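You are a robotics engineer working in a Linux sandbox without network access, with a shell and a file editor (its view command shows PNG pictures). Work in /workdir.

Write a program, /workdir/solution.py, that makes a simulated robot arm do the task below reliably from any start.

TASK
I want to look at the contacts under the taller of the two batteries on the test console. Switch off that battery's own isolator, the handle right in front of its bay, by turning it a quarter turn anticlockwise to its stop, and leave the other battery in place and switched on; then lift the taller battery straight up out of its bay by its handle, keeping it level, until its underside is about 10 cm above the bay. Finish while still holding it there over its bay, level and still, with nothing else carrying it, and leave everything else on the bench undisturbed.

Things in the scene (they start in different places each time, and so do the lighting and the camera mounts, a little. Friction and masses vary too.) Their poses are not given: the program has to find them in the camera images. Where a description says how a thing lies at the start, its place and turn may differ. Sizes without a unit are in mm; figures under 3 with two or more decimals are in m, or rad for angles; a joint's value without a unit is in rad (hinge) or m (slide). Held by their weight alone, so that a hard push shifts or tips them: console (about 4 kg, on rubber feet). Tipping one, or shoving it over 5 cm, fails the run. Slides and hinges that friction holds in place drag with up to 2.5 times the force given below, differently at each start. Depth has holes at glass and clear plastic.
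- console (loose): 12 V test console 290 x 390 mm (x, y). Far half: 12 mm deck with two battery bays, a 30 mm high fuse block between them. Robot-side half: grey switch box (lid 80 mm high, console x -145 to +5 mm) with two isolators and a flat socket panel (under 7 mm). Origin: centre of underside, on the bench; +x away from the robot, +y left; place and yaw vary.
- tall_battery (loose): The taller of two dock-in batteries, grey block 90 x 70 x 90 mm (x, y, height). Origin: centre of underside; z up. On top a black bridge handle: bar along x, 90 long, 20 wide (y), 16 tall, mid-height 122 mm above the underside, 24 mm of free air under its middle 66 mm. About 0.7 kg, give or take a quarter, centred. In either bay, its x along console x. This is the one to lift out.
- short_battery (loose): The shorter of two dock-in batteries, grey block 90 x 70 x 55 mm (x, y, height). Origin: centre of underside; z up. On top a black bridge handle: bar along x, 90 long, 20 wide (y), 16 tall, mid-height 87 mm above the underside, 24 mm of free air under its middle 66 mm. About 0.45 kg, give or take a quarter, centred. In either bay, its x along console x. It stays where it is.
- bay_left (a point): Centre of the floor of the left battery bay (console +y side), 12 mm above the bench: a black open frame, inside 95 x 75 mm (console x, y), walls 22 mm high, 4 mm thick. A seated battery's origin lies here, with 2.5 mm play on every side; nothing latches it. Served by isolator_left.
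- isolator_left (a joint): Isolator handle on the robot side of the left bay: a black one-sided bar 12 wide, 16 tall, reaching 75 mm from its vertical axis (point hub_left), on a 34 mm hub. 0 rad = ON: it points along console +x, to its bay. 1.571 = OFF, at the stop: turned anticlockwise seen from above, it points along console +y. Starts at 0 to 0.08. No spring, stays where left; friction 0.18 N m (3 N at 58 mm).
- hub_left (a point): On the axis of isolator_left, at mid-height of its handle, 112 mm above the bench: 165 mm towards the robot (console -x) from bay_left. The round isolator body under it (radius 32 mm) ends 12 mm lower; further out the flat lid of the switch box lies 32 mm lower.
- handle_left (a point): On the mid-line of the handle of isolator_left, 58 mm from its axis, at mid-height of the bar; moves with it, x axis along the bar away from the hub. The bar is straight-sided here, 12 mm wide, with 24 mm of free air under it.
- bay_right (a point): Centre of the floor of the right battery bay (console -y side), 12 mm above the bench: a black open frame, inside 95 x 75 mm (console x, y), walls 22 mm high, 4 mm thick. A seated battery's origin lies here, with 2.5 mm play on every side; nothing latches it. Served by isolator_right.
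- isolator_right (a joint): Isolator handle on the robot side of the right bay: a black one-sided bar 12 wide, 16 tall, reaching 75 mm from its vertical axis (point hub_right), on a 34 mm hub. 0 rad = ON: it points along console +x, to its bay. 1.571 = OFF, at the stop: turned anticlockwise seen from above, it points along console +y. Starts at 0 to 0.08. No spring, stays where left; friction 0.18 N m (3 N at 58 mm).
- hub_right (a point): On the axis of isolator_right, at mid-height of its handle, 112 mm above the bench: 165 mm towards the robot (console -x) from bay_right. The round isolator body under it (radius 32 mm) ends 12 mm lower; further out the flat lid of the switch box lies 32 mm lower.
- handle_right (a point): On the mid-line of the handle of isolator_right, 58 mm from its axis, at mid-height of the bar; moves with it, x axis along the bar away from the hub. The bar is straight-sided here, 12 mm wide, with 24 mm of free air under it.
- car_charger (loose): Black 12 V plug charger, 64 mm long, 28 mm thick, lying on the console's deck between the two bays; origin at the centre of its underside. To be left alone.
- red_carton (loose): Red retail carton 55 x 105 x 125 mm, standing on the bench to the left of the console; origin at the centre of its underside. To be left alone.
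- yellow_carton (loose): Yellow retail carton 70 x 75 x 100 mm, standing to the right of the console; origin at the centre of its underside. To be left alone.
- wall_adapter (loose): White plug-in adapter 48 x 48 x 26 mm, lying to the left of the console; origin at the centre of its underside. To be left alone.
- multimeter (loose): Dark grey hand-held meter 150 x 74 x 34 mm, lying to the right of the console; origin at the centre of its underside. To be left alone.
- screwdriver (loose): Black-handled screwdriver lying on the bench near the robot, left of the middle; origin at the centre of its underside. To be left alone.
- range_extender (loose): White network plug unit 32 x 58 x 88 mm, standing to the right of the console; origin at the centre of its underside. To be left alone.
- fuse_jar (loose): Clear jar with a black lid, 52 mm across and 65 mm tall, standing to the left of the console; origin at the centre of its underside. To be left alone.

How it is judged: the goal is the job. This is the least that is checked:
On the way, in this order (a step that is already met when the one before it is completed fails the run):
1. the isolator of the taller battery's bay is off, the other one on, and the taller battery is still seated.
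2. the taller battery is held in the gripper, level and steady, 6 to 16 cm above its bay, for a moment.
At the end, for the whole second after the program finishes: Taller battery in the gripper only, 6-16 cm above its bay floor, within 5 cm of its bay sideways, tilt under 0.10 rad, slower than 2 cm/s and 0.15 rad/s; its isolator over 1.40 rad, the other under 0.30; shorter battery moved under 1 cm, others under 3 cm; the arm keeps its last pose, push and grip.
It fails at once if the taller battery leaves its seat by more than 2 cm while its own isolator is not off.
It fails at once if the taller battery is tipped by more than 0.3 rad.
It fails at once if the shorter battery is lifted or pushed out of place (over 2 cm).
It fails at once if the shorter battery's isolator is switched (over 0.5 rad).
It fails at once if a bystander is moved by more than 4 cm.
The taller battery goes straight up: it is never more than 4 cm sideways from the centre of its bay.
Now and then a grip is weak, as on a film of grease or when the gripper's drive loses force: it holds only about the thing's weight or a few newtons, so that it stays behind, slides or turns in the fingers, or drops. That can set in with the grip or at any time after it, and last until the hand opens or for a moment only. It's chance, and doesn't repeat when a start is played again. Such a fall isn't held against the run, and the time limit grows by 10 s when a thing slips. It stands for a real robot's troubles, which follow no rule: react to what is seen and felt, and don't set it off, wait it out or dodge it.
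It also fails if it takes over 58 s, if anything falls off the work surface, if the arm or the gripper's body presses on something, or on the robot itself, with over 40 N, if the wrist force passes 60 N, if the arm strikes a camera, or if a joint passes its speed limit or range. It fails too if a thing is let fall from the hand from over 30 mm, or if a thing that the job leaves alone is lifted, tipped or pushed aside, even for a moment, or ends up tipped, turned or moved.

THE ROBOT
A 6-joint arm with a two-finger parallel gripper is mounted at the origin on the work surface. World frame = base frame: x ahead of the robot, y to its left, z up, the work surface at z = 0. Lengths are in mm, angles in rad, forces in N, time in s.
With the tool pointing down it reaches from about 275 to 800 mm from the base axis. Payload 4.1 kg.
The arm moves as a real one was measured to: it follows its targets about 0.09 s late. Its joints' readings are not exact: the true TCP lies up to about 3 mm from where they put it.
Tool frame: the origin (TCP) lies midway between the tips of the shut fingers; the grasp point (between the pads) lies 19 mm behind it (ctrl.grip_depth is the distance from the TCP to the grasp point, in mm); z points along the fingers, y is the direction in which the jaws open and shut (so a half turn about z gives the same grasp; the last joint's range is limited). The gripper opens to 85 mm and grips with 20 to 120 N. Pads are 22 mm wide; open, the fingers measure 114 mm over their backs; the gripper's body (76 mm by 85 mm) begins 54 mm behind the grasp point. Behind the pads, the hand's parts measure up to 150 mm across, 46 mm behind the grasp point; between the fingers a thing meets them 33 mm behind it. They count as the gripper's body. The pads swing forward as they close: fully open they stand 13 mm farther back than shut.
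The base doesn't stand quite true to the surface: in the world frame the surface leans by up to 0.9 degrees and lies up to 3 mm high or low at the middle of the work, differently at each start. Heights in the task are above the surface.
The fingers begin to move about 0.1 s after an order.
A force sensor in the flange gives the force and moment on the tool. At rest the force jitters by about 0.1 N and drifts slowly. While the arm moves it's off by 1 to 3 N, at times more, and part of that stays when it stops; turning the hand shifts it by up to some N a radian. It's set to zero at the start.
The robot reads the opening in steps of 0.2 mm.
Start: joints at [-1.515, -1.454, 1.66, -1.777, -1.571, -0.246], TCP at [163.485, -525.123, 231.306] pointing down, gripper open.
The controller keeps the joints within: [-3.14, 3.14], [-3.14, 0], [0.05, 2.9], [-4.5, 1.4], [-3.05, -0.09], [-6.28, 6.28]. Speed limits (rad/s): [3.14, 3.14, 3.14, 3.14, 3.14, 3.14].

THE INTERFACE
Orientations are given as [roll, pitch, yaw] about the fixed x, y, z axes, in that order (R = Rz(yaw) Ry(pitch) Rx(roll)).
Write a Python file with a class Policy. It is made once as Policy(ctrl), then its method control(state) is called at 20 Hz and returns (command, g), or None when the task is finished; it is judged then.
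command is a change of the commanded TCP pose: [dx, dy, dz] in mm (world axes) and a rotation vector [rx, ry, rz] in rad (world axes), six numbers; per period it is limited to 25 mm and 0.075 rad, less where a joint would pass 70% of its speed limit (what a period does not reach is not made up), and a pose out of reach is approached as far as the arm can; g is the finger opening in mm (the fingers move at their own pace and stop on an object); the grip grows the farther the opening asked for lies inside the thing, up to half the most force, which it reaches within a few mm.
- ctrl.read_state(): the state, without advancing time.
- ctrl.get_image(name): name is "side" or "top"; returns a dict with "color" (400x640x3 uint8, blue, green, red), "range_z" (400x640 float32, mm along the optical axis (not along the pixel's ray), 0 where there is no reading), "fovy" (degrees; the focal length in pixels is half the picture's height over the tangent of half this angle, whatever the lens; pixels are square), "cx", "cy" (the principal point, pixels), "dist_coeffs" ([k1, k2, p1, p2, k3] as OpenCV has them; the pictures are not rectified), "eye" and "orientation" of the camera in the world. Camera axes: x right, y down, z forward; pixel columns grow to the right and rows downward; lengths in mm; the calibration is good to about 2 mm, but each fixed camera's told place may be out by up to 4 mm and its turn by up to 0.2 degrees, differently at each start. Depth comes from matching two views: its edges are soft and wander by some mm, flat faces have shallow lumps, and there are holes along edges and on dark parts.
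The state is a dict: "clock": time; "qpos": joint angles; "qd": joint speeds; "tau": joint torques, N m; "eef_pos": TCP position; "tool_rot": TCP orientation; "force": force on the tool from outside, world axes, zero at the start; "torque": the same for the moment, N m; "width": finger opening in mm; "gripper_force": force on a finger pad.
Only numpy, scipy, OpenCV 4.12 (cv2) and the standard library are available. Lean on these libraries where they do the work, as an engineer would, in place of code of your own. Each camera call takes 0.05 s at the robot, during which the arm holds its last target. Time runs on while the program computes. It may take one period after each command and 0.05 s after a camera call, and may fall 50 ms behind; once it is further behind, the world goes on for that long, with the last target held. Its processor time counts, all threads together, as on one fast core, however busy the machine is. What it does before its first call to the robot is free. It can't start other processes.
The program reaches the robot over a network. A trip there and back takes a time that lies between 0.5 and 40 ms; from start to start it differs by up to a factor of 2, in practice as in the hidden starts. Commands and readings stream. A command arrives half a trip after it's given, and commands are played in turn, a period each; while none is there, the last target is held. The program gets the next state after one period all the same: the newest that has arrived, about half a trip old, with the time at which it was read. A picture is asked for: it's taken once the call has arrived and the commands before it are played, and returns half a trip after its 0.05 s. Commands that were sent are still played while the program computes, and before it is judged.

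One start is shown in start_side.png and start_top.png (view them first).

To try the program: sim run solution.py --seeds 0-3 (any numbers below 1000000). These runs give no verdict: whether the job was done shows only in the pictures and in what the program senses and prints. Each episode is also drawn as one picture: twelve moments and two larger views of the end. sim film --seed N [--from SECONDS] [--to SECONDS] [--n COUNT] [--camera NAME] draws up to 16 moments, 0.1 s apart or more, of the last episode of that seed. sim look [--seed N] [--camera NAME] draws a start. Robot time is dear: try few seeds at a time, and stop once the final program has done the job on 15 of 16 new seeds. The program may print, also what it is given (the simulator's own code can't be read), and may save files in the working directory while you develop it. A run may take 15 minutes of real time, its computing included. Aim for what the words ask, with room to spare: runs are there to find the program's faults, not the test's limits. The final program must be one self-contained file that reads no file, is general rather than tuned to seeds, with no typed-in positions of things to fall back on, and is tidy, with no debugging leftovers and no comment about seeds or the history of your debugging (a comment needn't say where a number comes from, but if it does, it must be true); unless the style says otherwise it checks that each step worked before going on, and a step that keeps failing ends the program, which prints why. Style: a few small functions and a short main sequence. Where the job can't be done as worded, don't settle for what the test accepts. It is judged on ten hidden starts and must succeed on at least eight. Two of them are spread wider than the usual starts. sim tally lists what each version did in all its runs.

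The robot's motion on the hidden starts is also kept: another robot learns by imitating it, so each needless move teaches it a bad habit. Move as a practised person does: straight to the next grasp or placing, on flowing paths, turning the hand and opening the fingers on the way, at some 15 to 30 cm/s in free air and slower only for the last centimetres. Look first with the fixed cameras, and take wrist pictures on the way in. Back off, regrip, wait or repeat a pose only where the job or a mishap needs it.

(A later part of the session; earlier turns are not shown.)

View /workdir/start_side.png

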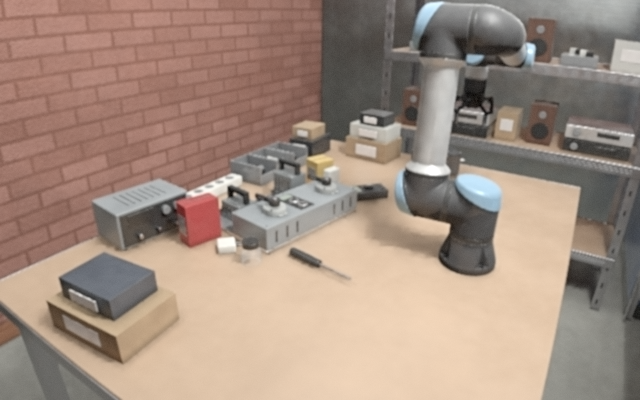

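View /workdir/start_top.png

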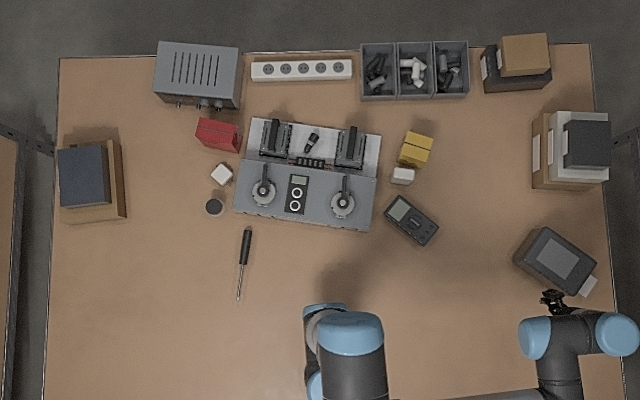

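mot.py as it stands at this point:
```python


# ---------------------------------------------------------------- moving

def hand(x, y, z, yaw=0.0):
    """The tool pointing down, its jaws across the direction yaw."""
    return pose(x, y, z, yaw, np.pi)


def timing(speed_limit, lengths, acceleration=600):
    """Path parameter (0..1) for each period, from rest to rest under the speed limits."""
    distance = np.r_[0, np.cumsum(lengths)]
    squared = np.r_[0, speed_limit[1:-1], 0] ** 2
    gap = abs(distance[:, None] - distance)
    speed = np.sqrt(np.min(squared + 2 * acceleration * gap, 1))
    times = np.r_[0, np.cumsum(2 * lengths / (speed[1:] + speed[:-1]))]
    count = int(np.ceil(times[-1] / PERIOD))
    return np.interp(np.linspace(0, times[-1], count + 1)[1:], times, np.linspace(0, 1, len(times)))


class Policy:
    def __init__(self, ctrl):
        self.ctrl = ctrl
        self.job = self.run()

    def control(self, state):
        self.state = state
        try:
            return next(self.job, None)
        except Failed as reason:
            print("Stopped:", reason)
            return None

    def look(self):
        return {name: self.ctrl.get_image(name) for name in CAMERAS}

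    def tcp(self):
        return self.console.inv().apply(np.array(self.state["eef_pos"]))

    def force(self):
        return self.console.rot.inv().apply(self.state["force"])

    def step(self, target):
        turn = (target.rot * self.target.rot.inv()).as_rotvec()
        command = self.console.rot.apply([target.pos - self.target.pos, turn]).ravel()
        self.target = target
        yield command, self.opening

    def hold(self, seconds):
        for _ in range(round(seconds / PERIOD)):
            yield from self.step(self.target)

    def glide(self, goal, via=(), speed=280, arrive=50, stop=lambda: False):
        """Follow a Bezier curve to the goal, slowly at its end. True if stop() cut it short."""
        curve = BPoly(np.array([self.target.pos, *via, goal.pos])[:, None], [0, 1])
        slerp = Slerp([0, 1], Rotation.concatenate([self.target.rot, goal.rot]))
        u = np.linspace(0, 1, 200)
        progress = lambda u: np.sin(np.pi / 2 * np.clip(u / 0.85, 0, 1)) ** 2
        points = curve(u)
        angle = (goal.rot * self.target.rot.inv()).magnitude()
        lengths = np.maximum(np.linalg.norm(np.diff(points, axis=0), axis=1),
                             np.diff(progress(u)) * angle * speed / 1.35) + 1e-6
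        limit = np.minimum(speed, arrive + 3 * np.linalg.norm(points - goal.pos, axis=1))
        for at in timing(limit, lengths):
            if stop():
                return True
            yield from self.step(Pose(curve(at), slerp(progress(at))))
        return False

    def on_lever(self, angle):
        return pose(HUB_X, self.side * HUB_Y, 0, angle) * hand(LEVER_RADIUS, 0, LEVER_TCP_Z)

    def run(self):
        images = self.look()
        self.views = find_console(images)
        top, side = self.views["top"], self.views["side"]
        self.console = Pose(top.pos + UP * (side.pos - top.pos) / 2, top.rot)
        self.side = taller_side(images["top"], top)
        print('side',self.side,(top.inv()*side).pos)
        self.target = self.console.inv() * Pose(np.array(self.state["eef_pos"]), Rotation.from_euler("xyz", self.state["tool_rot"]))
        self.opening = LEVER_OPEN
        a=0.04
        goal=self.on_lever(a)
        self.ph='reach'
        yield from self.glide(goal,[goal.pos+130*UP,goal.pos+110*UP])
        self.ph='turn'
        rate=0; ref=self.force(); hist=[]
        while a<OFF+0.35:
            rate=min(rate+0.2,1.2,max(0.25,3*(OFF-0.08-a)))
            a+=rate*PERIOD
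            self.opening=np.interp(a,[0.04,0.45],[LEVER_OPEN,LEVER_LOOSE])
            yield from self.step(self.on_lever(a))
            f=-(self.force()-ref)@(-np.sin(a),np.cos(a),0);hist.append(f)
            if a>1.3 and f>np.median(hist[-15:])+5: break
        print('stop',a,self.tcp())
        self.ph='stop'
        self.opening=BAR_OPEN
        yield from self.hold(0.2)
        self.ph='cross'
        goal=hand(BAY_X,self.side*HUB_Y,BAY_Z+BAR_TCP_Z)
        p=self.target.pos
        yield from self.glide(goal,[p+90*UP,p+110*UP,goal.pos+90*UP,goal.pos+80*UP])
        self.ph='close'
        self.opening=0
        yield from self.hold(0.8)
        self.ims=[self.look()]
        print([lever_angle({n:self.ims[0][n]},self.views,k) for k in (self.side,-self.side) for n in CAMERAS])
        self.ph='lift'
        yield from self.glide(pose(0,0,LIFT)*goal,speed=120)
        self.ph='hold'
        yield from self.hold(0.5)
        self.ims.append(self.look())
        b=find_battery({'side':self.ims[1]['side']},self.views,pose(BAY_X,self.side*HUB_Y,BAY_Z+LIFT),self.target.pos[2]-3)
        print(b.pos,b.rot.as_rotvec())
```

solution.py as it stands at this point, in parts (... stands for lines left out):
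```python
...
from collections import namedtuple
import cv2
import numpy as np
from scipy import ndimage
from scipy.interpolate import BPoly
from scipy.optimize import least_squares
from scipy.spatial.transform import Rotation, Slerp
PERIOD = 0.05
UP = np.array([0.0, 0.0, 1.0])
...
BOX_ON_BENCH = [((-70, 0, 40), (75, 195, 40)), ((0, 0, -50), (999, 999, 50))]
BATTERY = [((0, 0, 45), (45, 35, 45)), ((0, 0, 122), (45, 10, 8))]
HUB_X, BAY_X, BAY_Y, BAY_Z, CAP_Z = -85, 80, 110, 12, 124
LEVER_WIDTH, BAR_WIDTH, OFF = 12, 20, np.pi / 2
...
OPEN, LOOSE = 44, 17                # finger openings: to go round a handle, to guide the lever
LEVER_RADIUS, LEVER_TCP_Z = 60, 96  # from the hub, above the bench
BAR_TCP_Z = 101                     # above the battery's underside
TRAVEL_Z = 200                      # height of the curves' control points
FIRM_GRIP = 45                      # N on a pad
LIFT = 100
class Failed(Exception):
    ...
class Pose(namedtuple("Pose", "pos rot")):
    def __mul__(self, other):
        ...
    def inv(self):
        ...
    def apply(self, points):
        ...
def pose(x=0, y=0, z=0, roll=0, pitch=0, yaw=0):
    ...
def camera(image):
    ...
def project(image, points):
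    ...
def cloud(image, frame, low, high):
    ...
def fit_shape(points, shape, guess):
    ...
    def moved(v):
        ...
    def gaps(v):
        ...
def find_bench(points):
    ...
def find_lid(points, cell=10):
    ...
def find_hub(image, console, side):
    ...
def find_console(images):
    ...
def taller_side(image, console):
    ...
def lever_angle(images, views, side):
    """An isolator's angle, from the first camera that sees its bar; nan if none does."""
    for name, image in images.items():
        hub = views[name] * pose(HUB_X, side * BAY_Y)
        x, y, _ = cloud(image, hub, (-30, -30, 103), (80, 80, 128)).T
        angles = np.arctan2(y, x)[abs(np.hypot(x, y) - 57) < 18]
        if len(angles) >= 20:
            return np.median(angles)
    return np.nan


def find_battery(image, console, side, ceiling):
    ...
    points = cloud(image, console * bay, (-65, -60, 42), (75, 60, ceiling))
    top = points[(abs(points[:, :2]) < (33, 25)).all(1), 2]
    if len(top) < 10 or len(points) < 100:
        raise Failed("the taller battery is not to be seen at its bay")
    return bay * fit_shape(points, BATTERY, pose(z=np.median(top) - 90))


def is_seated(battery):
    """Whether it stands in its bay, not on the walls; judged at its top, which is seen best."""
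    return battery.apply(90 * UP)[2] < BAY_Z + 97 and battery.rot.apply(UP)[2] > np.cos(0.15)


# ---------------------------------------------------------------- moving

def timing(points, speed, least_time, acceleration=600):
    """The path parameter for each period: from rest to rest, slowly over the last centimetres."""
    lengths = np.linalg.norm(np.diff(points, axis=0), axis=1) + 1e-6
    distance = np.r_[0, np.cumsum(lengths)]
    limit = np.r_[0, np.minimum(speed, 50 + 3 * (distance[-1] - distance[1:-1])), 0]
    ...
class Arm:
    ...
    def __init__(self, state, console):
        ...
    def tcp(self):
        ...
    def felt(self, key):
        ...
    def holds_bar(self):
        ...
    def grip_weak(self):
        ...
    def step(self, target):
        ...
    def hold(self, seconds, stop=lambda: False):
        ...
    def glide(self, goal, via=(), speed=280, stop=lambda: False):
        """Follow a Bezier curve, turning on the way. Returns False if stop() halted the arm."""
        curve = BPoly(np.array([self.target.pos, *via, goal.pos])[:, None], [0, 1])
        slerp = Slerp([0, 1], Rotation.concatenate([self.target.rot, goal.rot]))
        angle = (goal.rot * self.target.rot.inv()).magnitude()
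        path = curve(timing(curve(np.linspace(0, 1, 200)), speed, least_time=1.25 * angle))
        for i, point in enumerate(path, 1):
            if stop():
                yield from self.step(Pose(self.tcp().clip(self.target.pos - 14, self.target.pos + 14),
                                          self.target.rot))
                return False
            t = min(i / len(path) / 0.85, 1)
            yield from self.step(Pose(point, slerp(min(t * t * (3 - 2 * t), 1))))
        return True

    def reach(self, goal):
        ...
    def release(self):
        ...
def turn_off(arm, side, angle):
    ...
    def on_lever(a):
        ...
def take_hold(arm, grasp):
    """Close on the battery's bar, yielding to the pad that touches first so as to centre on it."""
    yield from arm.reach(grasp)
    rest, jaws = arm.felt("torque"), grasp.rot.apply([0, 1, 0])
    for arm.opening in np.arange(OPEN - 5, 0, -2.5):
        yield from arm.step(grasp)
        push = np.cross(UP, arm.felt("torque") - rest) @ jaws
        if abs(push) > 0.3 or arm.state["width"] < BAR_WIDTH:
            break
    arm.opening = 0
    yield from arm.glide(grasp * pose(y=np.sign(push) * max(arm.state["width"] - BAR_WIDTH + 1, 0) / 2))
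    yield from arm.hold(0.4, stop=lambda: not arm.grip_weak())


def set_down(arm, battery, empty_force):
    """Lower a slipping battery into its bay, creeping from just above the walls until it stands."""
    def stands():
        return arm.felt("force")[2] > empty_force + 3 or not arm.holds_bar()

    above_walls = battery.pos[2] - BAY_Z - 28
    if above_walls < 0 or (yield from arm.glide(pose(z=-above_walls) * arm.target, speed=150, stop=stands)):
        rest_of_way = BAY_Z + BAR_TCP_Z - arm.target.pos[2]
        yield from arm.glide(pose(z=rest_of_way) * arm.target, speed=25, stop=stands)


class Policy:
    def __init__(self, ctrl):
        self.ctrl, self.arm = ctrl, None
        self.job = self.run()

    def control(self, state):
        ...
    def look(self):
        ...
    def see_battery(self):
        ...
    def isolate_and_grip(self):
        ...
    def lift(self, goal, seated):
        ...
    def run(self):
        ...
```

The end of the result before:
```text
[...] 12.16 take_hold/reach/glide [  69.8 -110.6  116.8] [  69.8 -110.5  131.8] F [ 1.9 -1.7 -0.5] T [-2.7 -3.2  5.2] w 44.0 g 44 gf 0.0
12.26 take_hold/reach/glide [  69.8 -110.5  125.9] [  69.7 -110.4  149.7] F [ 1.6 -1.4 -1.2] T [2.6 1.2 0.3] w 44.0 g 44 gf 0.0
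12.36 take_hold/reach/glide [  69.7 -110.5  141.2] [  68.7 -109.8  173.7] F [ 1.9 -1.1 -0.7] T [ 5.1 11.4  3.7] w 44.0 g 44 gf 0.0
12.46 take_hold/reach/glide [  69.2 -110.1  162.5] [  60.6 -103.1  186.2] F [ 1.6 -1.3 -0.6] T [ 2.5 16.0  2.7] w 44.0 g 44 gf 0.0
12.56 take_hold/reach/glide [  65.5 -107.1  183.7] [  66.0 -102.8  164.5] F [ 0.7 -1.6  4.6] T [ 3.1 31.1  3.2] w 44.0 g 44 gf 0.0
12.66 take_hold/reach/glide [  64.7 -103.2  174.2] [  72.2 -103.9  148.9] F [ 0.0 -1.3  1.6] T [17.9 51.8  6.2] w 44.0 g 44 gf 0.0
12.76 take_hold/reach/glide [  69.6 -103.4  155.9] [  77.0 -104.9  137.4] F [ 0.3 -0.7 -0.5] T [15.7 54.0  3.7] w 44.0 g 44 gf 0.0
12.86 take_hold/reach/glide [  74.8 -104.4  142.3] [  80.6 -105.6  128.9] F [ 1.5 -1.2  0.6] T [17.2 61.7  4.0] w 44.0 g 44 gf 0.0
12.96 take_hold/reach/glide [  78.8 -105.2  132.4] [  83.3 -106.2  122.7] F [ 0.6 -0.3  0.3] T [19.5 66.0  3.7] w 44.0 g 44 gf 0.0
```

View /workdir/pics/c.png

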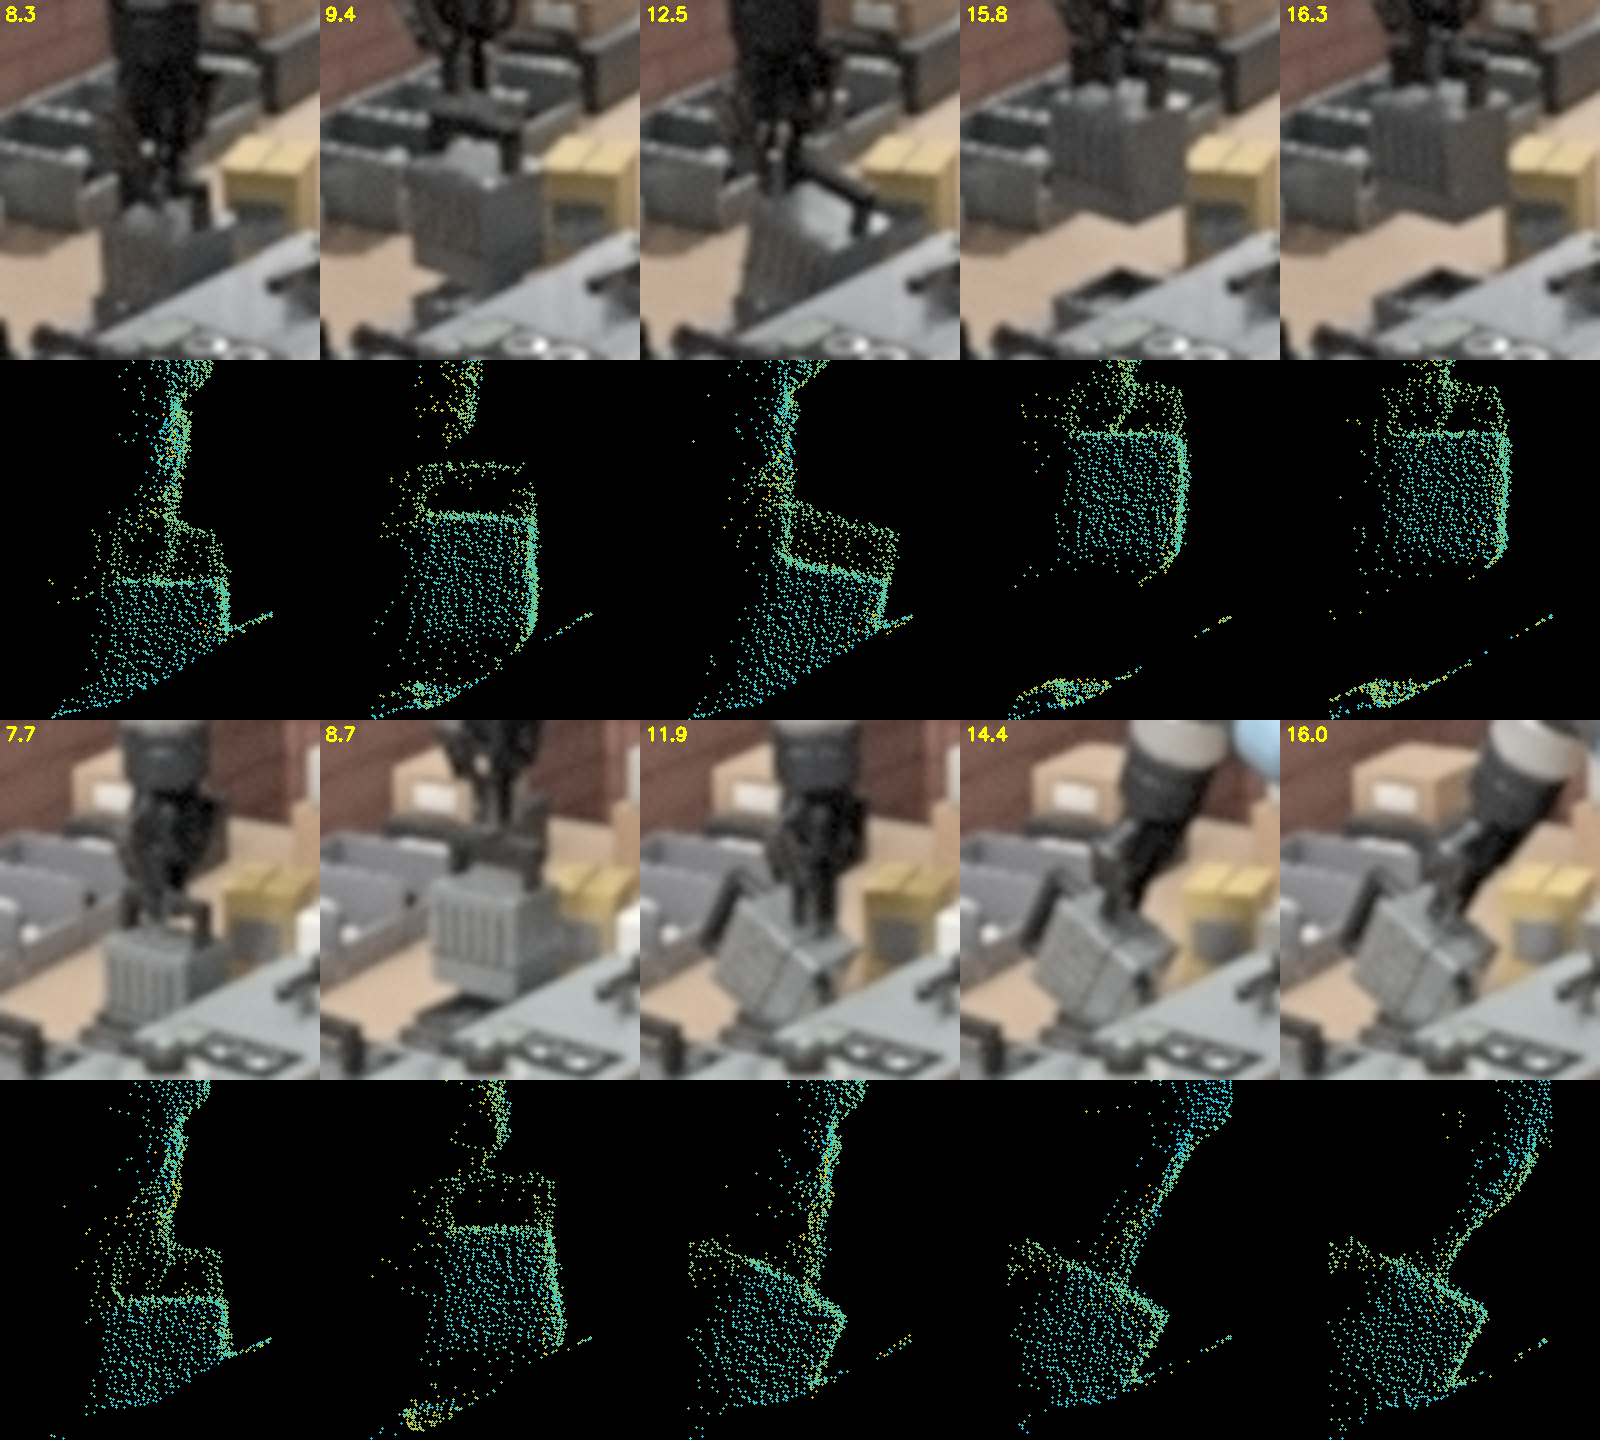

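```bash
cd /workdir; python3 - <<'E'
s=open('solution.py').read()
def rep(a,b):
    global s
    assert a in s,a
    s=s.replace(a,b)
rep('''        if len(angles) >= 20:
''','''        if len(angles) and np.sum(abs(angles - np.median(angles)) < 0.2) >= 20:
''')
rep('''def is_seated(battery):
    """Whether it stands in its bay, not on the walls; judged at its top, which is seen best."""
    return battery.apply(90 * UP)[2] < BAY_Z + 97 and battery.rot.apply(UP)[2] > np.cos(0.15)
''','''def is_seated(battery):
    """Whether it stands in its bay, not on the walls; judged at its top, which is seen best."""
    tilt = np.arccos(battery.rot.apply(UP)[2])
    if tilt > 0.38 or np.hypot(battery.pos[0] - BAY_X, abs(battery.pos[1]) - BAY_Y) > 30:
        raise Failed("the battery has toppled out of its bay")
    return battery.apply(90 * UP)[2] < BAY_Z + 97 and tilt < 0.15
''')
rep('''    for arm.opening in np.arange(OPEN - 5, 0, -2.5):
''','''    for opening in np.arange(OPEN - 5, 0, -2.5):
        arm.opening = opening
''')
rep('''    yield from arm.glide(grasp * pose(y=np.sign(push) * max(arm.state["width"] - BAR_WIDTH + 1, 0) / 2))
''','''    slack = max(arm.state["width"] - BAR_WIDTH + 1, 0)
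    yield from arm.glide(grasp * pose(y=np.sign(push) * slack / 2))
''')
rep('''                yield from self.step(Pose(self.tcp().clip(self.target.pos - 14, self.target.pos + 14),
                                          self.target.rot))
''','''                back = np.clip(self.tcp() - self.target.pos, -14, 14)
                yield from self.step(pose(*back) * self.target)
''')
rep('''    above_walls = battery.pos[2] - BAY_Z - 28
    if above_walls < 0 or (yield from arm.glide(pose(z=-above_walls) * arm.target, speed=150, stop=stands)):
        rest_of_way = BAY_Z + BAR_TCP_Z - arm.target.pos[2]
        yield from arm.glide(pose(z=rest_of_way) * arm.target, speed=25, stop=stands)
''','''    above_walls = pose(z=min(BAY_Z + 28 - battery.pos[2], 0)) * arm.target
    bottom = pose(z=BAY_Z + BAR_TCP_Z - arm.target.pos[2]) * arm.target
    if (yield from arm.glide(above_walls, speed=150, stop=stands)):
        yield from arm.glide(bottom, speed=25, stop=stands)
''')
rep('''        self.ctrl, self.arm = ctrl, None
''','''        self.ctrl = ctrl
        self.arm = self.views = self.side = None
''')
open('solution.py','w').write(s)
E
cat solution.py logtail.py > dev.py; sim run dev.py --seeds 100-107 | grep -v drawn
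```

```text
seed 100: ran (11.37 s, 0.15 s of it while the program computed)
  peaks (forces smoothed over 0.04 s; joint_speed as a share of its limit): {'wrist_N': 15.53, 'joint_speed': 0.39}
  printed:
    find_console [589.33 -70.42   3.73] [-0.    0.01 -0.18] [ 6.73  6.26 -6.8 ]
    taller_side 1
    lever_angle 1.595
    lever_angle 0.055
    find_battery [ 79.92 107.2  110.37] [-0.02  0.01 -0.01]
    Done: the isolator is off and the taller battery is held over its bay.
    /workdir/data/r14928.pkl end [ 79.61 112.64 211.95] w 18.87 gf 58.8 Fz -8.5
seed 101: ran (11.7 s, 0.15 s of it while the program computed)
  peaks (forces smoothed over 0.04 s; joint_speed as a share of its limit): {'wrist_N': 17.05, 'joint_speed': 0.38}
  printed:
    find_console [568.4   36.58  -0.93] [-0.01 -0.02 -0.12] [ 2.65 -1.13  3.71]
    taller_side 1
    lever_angle 1.554
    lever_angle -0.01
    find_battery [ 81.18 107.82 110.28] [-0.02 -0.02 -0.02]
    Done: the isolator is off and the taller battery is held over its bay.
    /workdir/data/r14930.pkl end [ 78.53 112.6  212.09] w 18.87 gf 58.7 Fz -7.6
seed 102: ran (10.89 s, 0.1 s of it while the program computed)
  peaks (forces smoothed over 0.04 s; joint_speed as a share of its limit): {'wrist_N': 20.52, 'joint_speed': 0.44}
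  printed:
    find_console [590.49 -32.4    3.1 ] [ 0.01 -0.   -0.08] [-4.27 -4.11 -2.04]
    taller_side -1
    lever_angle 1.57
    lever_angle 0.055
    find_battery [  81.35 -112.1   112.55] [-0.06 -0.04  0.04]
    Done: the isolator is off and the taller battery is held over its bay.
    /workdir/data/r14932.pkl end [  77.75 -109.61  211.99] w 18.700000000000003 gf 58.8 Fz -8.7
seed 103: ran (11.03 s, 0.15 s of it while the program computed)
  peaks (forces smoothed over 0.04 s; joint_speed as a share of its limit): {'wrist_N': 14.51, 'joint_speed': 0.42}
  printed:
    find_console [ 545.98 -134.84   -5.15] [ 0.   -0.01 -0.01] [-1.48 -6.09  3.78]
    taller_side 1
    lever_angle 1.519
    lever_angle 0.072
    find_battery [ 77.09 113.18 109.62] [-0.01  0.04 -0.01]
    Done: the isolator is off and the taller battery is held over its bay.
    /workdir/data/r14933.pkl end [ 79.59 110.36 212.26] w 18.87 gf 58.7 Fz -8.0
seed 104: ran (11.36 s, 0.13 s of it while the program computed)
  peaks (forces smoothed over 0.04 s; joint_speed as a share of its limit): {'wrist_N': 15.22, 'joint_speed': 0.36}
  printed:
    find_console [563.29  99.03  -3.84] [ 0.01  0.01 -0.15] [ 0.92 -3.51  2.52]
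    taller_side 1
    lever_angle 1.571
    lever_angle 0.07
    find_battery [ 83.07 108.81 112.25] [ 0.   -0.02 -0.02]
    Done: the isolator is off and the taller battery is held over its bay.
    /workdir/data/r15886.pkl end [ 85.23 109.65 212.08] w 19.040000000000003 gf 58.7 Fz -7.7
seed 105: ran (11.33 s, 0.14 s of it while the program computed)
  peaks (forces smoothed over 0.04 s; joint_speed as a share of its limit): {'wrist_N': 19.14, 'joint_speed': 0.4}
  printed:
    find_console [578.34 175.99   4.93] [ 0.    0.01 -0.  ] [-8.34 -8.68 -2.6 ]
    taller_side -1
    lever_angle 1.578
    lever_angle 0.034
    find_battery [  79.8  -112.6   112.81] [-0.01 -0.02 -0.06]
    Done: the isolator is off and the taller battery is held over its bay.
    /workdir/data/r15889.pkl end [  79.55 -109.7   212.24] w 18.87 gf 58.7 Fz -6.7
seed 106: ran (11.11 s, 0.33 s of it while the program computed)
  peaks (forces smoothed over 0.04 s; joint_speed as a share of its limit): {'wrist_N': 17.82, 'joint_speed': 0.45}
  printed:
    find_console [513.04  75.88  -0.14] [ 0.01 -0.01  0.15] [2.08 3.21 5.37]
    taller_side -1
    lever_angle 1.546
    lever_angle 0.005
    find_battery [  75.69 -110.05  109.37] [ 0.01  0.05 -0.02]
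    Done: the isolator is off and the taller battery is held over its bay.
    /workdir/data/r15901.pkl end [  80.28 -109.58  212.21] w 18.87 gf 58.7 Fz -7.3
seed 107: ran (10.92 s, 0.13 s of it while the program computed)
  peaks (forces smoothed over 0.04 s; joint_speed as a share of its limit): {'wrist_N': 18.51, 'joint_speed': 0.47}
  printed:
    find_console [555.19 -37.73   0.96] [-0.01  0.01  0.09] [7.72 8.44 2.22]
    taller_side -1
    lever_angle 1.585
    lever_angle 0.058
    find_battery [  73.19 -113.06  110.58] [-0.01  0.02 -0.05]
    Done: the isolator is off and the taller battery is held over its bay.
    /workdir/data/r15939.pkl end [  78.94 -108.29  212.11] w 18.87 gf 58.8 Fz -7.8
8 run
```

```bash
cd /workdir; cat > chk.py <<'E'
import pickle,sys,numpy as np,cv2
from solution import *
np.set_printoptions(precision=1,suppress=True,linewidth=200)
tiles=[]
for a in sys.argv[1:]:
    d=pickle.load(open(f'data/r{a}.pkl','rb'));L=d['log'];p=d['pics']
    v=find_console(dict(top=p[0][2],side=p[1][2]));sd=taller_side(p[0][2],v['top'])
    mv=find_hub(p[2][2],v['top'],sd)-find_hub(p[0][2],v['top'],sd)
    P=np.array([l['eef_pos'] for l in L]);t=np.array([l['clock'] for l in L]);sp=np.linalg.norm(np.diff(P,axis=0),axis=1)/np.diff(t)
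    C=np.array([l['cmd'] for l in L[:-1]])
    r1=max(l['gripper_force'] for l in L if l['ph'].startswith('turn_off/reach'))
    r2=max(l['gripper_force'] for l in L if l['ph'].startswith('take_hold/reach') and l['tcp'][0]>0)
    T=[l for l in L if l['ph']=='turn_off'];st=max(l['gripper_force'] for l in L if l['ph']=='turn_off/hold')
    print(a,'hub moved',mv,'vmax %.0f'%sp.max(),'maxrot %.3f'%np.linalg.norm(C[:,3:],axis=1).max(),'pad in reach',r1,r2,'drag %.1f stop %.1f'%(np.median([l['gripper_force'] for l in T]),st),'turn %.1fs'%(len(T)*.05),'endtilt %.3f'%np.arccos(-(v['top'].rot.inv()*Rotation.from_euler('xyz',L[-1]['tool_rot'])).apply(UP)[2]))
    u,w=project(p[2][2],v['top'].apply(np.array([[-30,0,100.]])))[0].astype(int)
    A=cv2.resize(p[2][2]['color'][w-60:w+60,u-100:u+100],None,fx=2,fy=2,interpolation=cv2.INTER_CUBIC)
    im=p[-1][2];u,w=project(im,v['side'].apply(np.array([[0,0,110.]])))[0].astype(int)
    B=cv2.resize(im['color'][w-60:w+60,u-100:u+100],None,fx=2,fy=2,interpolation=cv2.INTER_CUBIC)
    tiles.append(np.hstack([A,B]))
cv2.imwrite('pics/e.png',np.vstack([np.hstack(tiles[i:i+2]) for i in range(0,len(tiles)-1,2)]))
E
python3 chk.py 14928 14930 14932 14933 15886 15889 15901 15939
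cat > syn.py <<'E'
import pickle,glob
from solution import *
rng=np.random.default_rng(0);worst=0
for f in sorted(glob.glob('data/g*.pkl')):
    d=pickle.load(open(f,'rb'));ims={n:d[n] for n in('top','side')};v=find_console(ims);c=v['top'].pos
    for k in range(8):
        T=pose(c[0]+rng.uniform(-100,70),rng.uniform(-280,280),yaw=rng.uniform(-.6,.6))*pose(-c[0],-c[1])
        m={n:dict(im,eye=(T*camera(im)[1]).pos,orientation=(T*camera(im)[1]).rot.as_euler('xyz')) for n,im in ims.items()}
        w=find_console(m);e=[np.linalg.norm((T*v[n]).pos-w[n].pos) for n in m];worst=max(worst,*e)
        assert taller_side(m['top'],w['top'])==taller_side(ims['top'],v['top'])
print('worst',worst)
E
python3 syn.py
```

View /workdir/pics/e.png

```text
14928 hub moved [-1.1 -0.5] vmax 279 maxrot 0.070 pad in reach 0.0 0.0 drag 3.1 stop 7.3 turn 2.0s endtilt 0.002
14930 hub moved [-0.5 -0.2] vmax 278 maxrot 0.070 pad in reach 0.0 0.0 drag 3.3 stop 8.3 turn 2.1s endtilt 0.002
14932 hub moved [ 0. -0.] vmax 280 maxrot 0.069 pad in reach 0.0 0.0 drag 3.5 stop 10.1 turn 2.1s endtilt 0.002
14933 hub moved [-0.7 -0.1] vmax 278 maxrot 0.070 pad in reach 0.0 0.0 drag 2.9 stop 7.8 turn 2.0s endtilt 0.002
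15886 hub moved [-1.2  0.3] vmax 280 maxrot 0.069 pad in reach 0.0 0.0 drag 3.3 stop 6.6 turn 1.7s endtilt 0.002
15889 hub moved [-0.4  0.2] vmax 279 maxrot 0.070 pad in reach 0.0 0.0 drag 2.2 stop 10.3 turn 2.0s endtilt 0.002
15901 hub moved [-0.2  0.1] vmax 277 maxrot 0.069 pad in reach 0.0 0.0 drag 2.2 stop 9.6 turn 2.0s endtilt 0.002
15939 hub moved [-1.5 -0. ] vmax 277 maxrot 0.070 pad in reach 0.0 0.0 drag 3.7 stop 9.2 turn 2.1s endtilt 0.002
worst 1.1651338513684006
```

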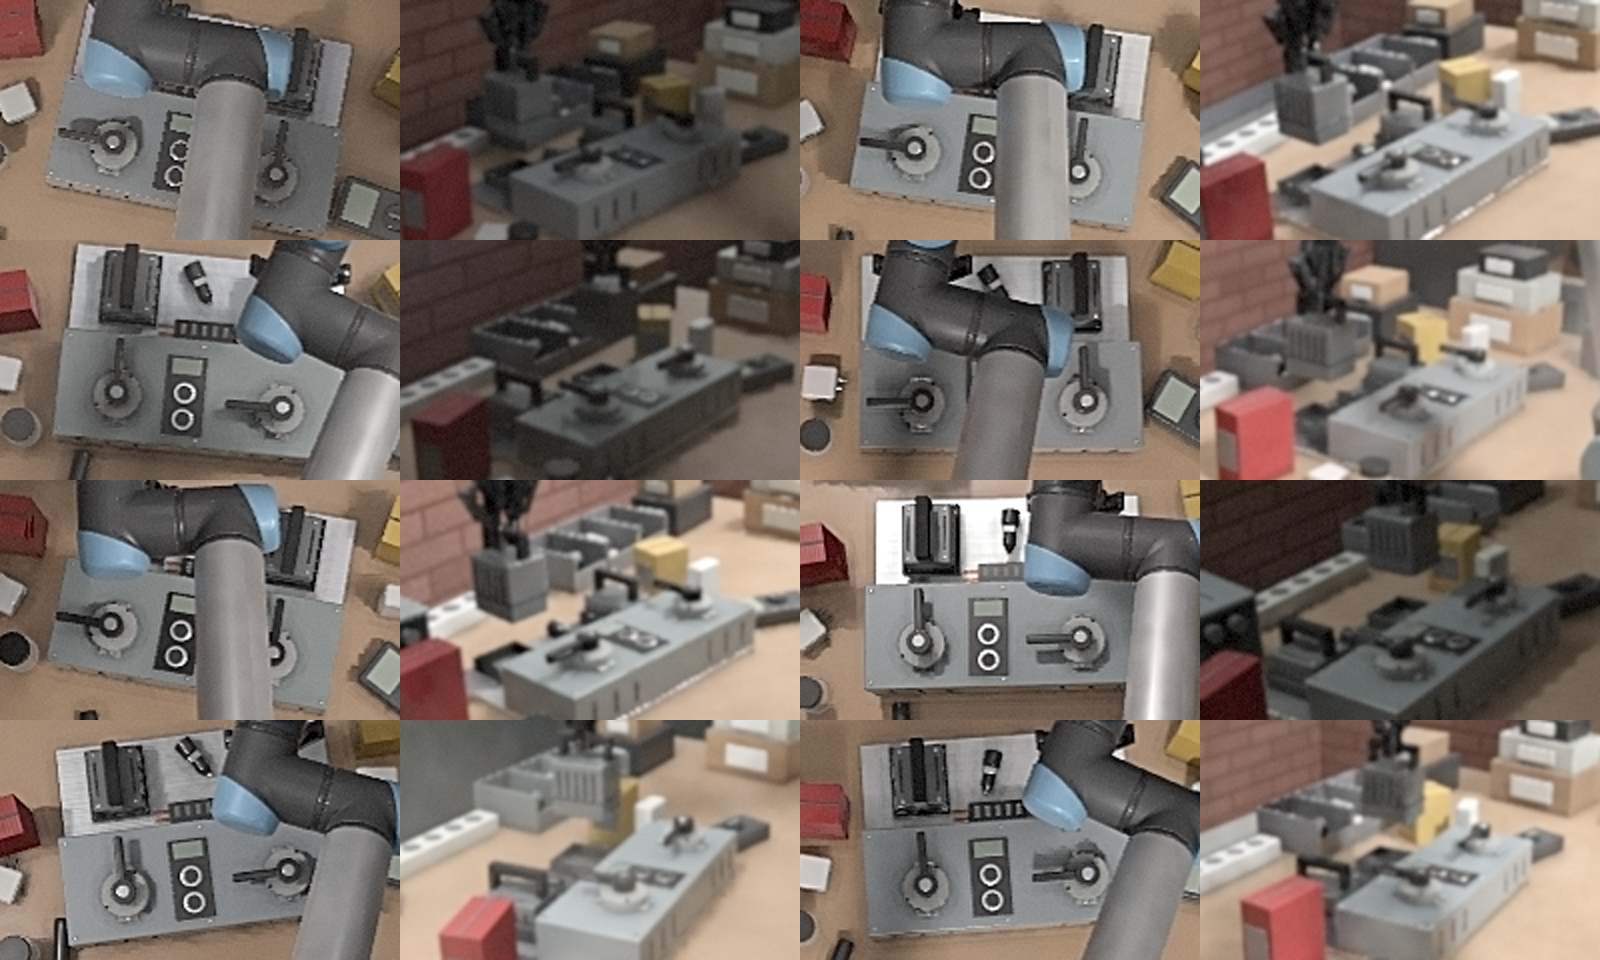

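```bash
cd /workdir; cat > sc.py <<'E'
import pickle,glob,cv2,solution as S,numpy as np
o=cv2.matchTemplate;sc=[]
def m(*a,**k): r=o(*a,**k);sc.append(r.max());return r
cv2.matchTemplate=m
o2=S.find_lid
for f in glob.glob('data/r*.pkl'):
    p=pickle.load(open(f,'rb'))['pics'];S.find_console(dict(top=p[0][2],side=p[1][2]))
print(len(sc),np.sort(sc)[:6])
E
python3 sc.py; sim run solution.py --seeds 108-115
```

```text
44 [0.8706464  0.8725269  0.8877998  0.88953227 0.8902614  0.89078814]
seed 108: ran (10.8 s, 0.11 s of it while the program computed)
  peaks (forces smoothed over 0.04 s; joint_speed as a share of its limit): {'wrist_N': 18.25, 'joint_speed': 0.45}
  printed:
    Done: the isolator is off and the taller battery is held over its bay.
seed 109: ran (11.51 s, 0.17 s of it while the program computed)
  peaks (forces smoothed over 0.04 s; joint_speed as a share of its limit): {'wrist_N': 12.84, 'joint_speed': 0.4}
  printed:
    Done: the isolator is off and the taller battery is held over its bay.
seed 110: ran (10.52 s, 0.11 s of it while the program computed)
  peaks (forces smoothed over 0.04 s; joint_speed as a share of its limit): {'wrist_N': 19.35, 'joint_speed': 0.45}
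  printed:
    Done: the isolator is off and the taller battery is held over its bay.
seed 111: ran (11.42 s, 0.14 s of it while the program computed)
  peaks (forces smoothed over 0.04 s; joint_speed as a share of its limit): {'wrist_N': 14.8, 'joint_speed': 0.38}
  printed:
    Done: the isolator is off and the taller battery is held over its bay.
seed 112: ran (11.55 s, 0.07 s of it while the program computed)
  peaks (forces smoothed over 0.04 s; joint_speed as a share of its limit): {'wrist_N': 14.39, 'joint_speed': 0.36}
  printed:
    Done: the isolator is off and the taller battery is held over its bay.
seed 113: ran (11.13 s, 0.25 s of it while the program computed)
  peaks (forces smoothed over 0.04 s; joint_speed as a share of its limit): {'wrist_N': 16.41, 'joint_speed': 0.44}
  printed:
    Done: the isolator is off and the taller battery is held over its bay.
seed 114: ran (11.34 s, 0.14 s of it while the program computed)
  peaks (forces smoothed over 0.04 s; joint_speed as a share of its limit): {'wrist_N': 16.11, 'joint_speed': 0.38}
  printed:
    Done: the isolator is off and the taller battery is held over its bay.
seed 115: ran (11.5 s, 0.14 s of it while the program computed)
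  peaks (forces smoothed over 0.04 s; joint_speed as a share of its limit): {'wrist_N': 14.19, 'joint_speed': 0.39}
  printed:
    Done: the isolator is off and the taller battery is held over its bay.
seed 108 drawn, picture: /workdir/pics/film_38_108.png
seed 109 drawn, picture: /workdir/pics/film_38_109.png
seed 110 drawn, picture: /workdir/pics/film_38_110.png
seed 111 drawn, picture: /workdir/pics/film_38_111.png
seed 112 drawn, picture: /workdir/pics/film_38_112.png
seed 113 drawn, picture: /workdir/pics/film_38_113.png
seed 114 drawn, picture: /workdir/pics/film_38_114.png
seed 115 drawn, picture: /workdir/pics/film_38_115.png
8 run
```

```bash
cd /workdir; python3 - <<'E'
import cv2,numpy as np
T=[]
for s in range(108,116):
    im=cv2.imread(f'pics/film_38_{s}.png')[675:]
    T.append(cv2.resize(np.hstack([im[30:290,130:470],im[50:310,730:1070]]),None,fx=1.25,fy=1.25,interpolation=cv2.INTER_CUBIC))
cv2.imwrite('pics/e.png',np.vstack([np.hstack(T[i:i+2]) for i in range(0,8,2)]))
E
sim tally; mkdir -p dev; mv dev*.py inj.py logtail.py mot.py see.py grab.py ex.py viz.py t.py sc.py syn.py chk.py crop.py show.py data dev/; rm -rf __pycache__; wc -l solution.py; grep -n -i "seed\|open(\|print" solution.py
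```

View /workdir/pics/e.png

```text
version 1, grab.py: 8 runs, on seeds 0-7; peak wrist force 0 N, highest fall 0 mm, largest shift of a thing to be left alone 0 mm
version 2, dev.py: 4 runs, on seeds 0-3; peak wrist force 17 N, highest fall 0 mm, largest shift of a thing to be left alone 1 mm
version 3, dev.py: 4 runs, on seeds 4-7; peak wrist force 18 N, highest fall 0 mm, largest shift of a thing to be left alone 1 mm
version 4, devA.py: 1 runs, on seeds 8; peak wrist force 13 N, highest fall 58 mm, largest shift of a thing to be left alone 1 mm
version 5, devB.py: 1 runs, on seeds 9; peak wrist force 14 N, highest fall 0 mm, largest shift of a thing to be left alone 0 mm
version 6, devC.py: 1 runs, on seeds 10; peak wrist force 16 N, highest fall 41 mm, largest shift of a thing to be left alone 1 mm
version 7, devD.py: 1 runs, on seeds 11; peak wrist force 15 N, highest fall 24 mm, largest shift of a thing to be left alone 1 mm
version 8, devD.py: 1 runs, on seeds 12; peak wrist force 26 N, highest fall 38 mm, largest shift of a thing to be left alone 1 mm
version 9, devE.py: 1 runs, on seeds 13; peak wrist force 20 N, highest fall 45 mm, largest shift of a thing to be left alone 0 mm
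version 10, dev.py: 8 runs, on seeds 100-107; peak wrist force 20 N, highest fall 0 mm, largest shift of a thing to be left alone 1 mm
version 11, solution.py as it stands: 8 runs, on seeds 108-115; peak wrist force 19 N, highest fall 0 mm, largest shift of a thing to be left alone 2 mm
411 solution.py
333:            print("Stopped:", reason)
405:            print("The grip gave way; taking hold again.")
411:        print("Done: the isolator is off and the taller battery is held over its bay.")
```

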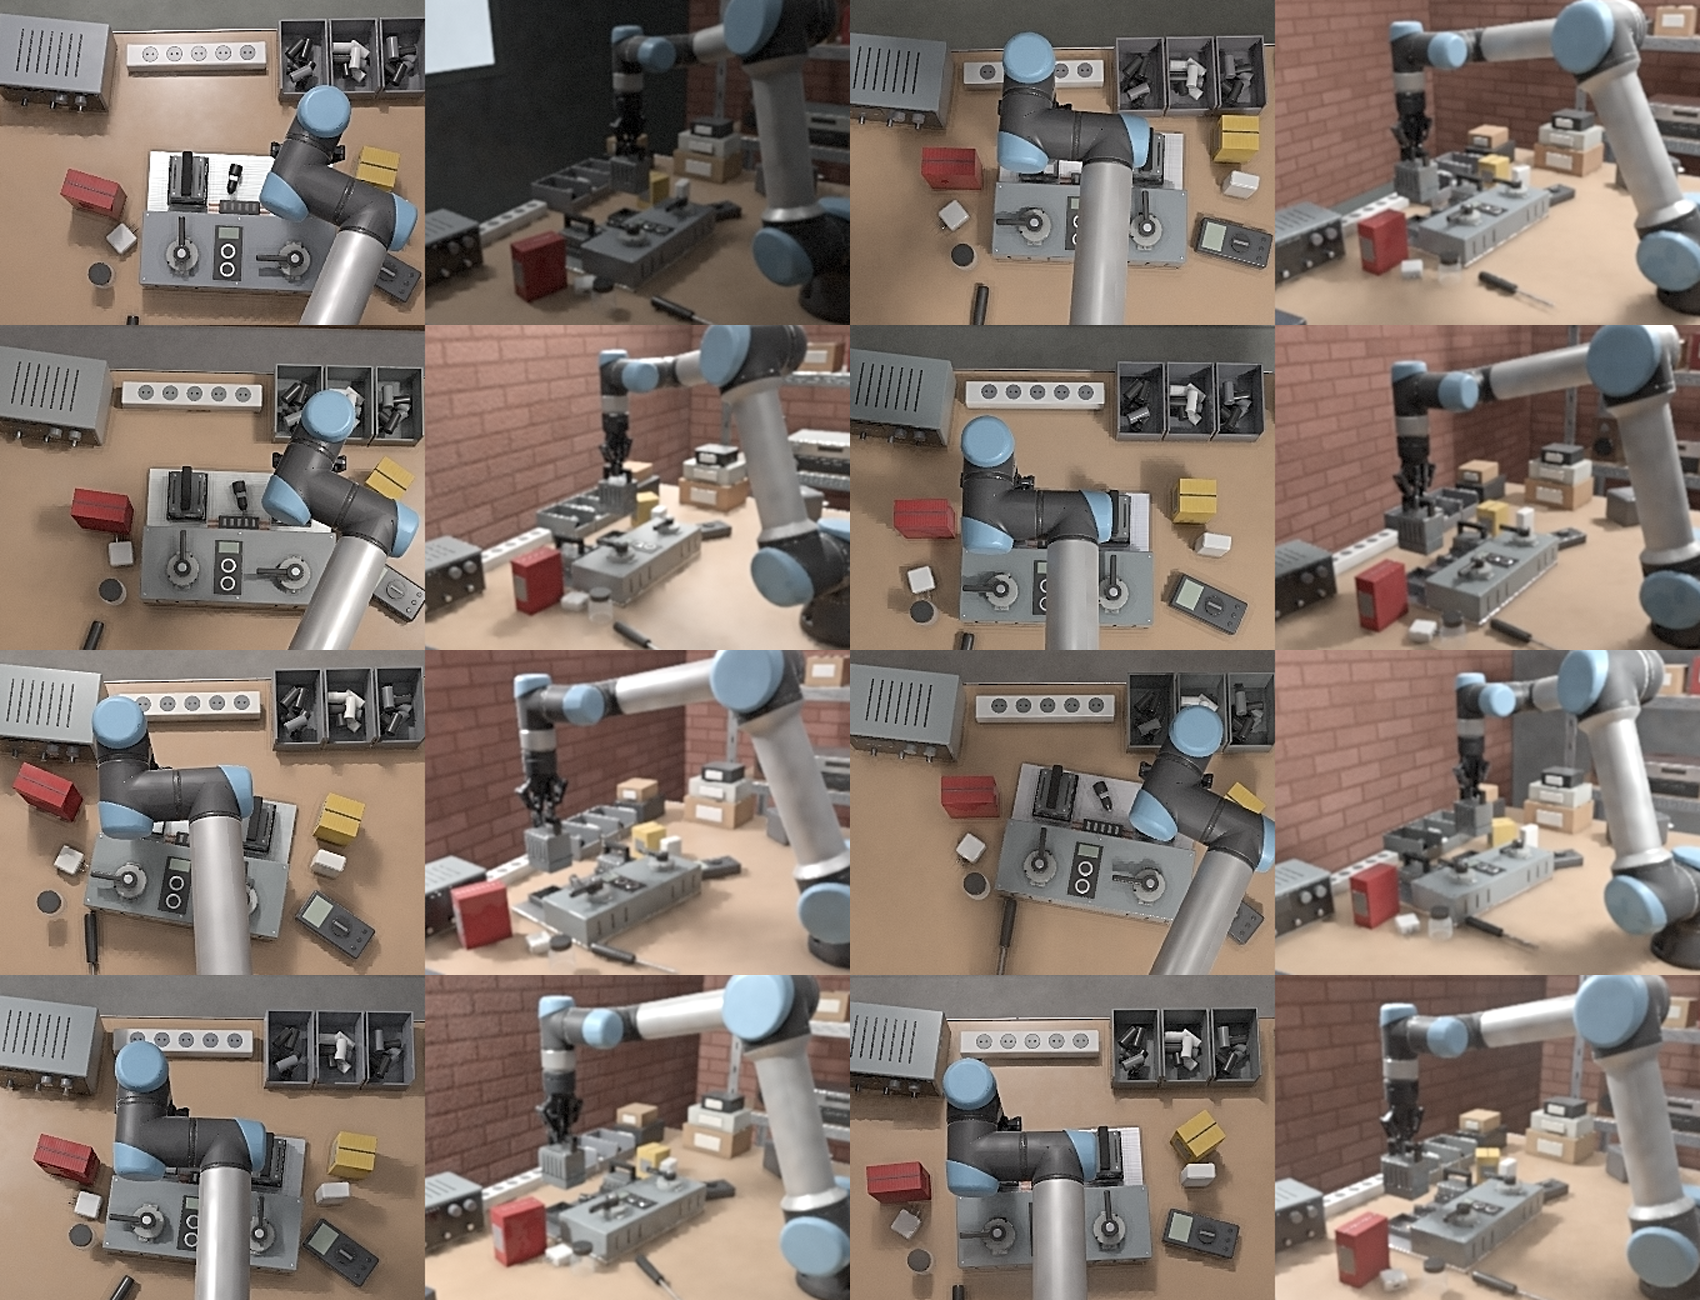

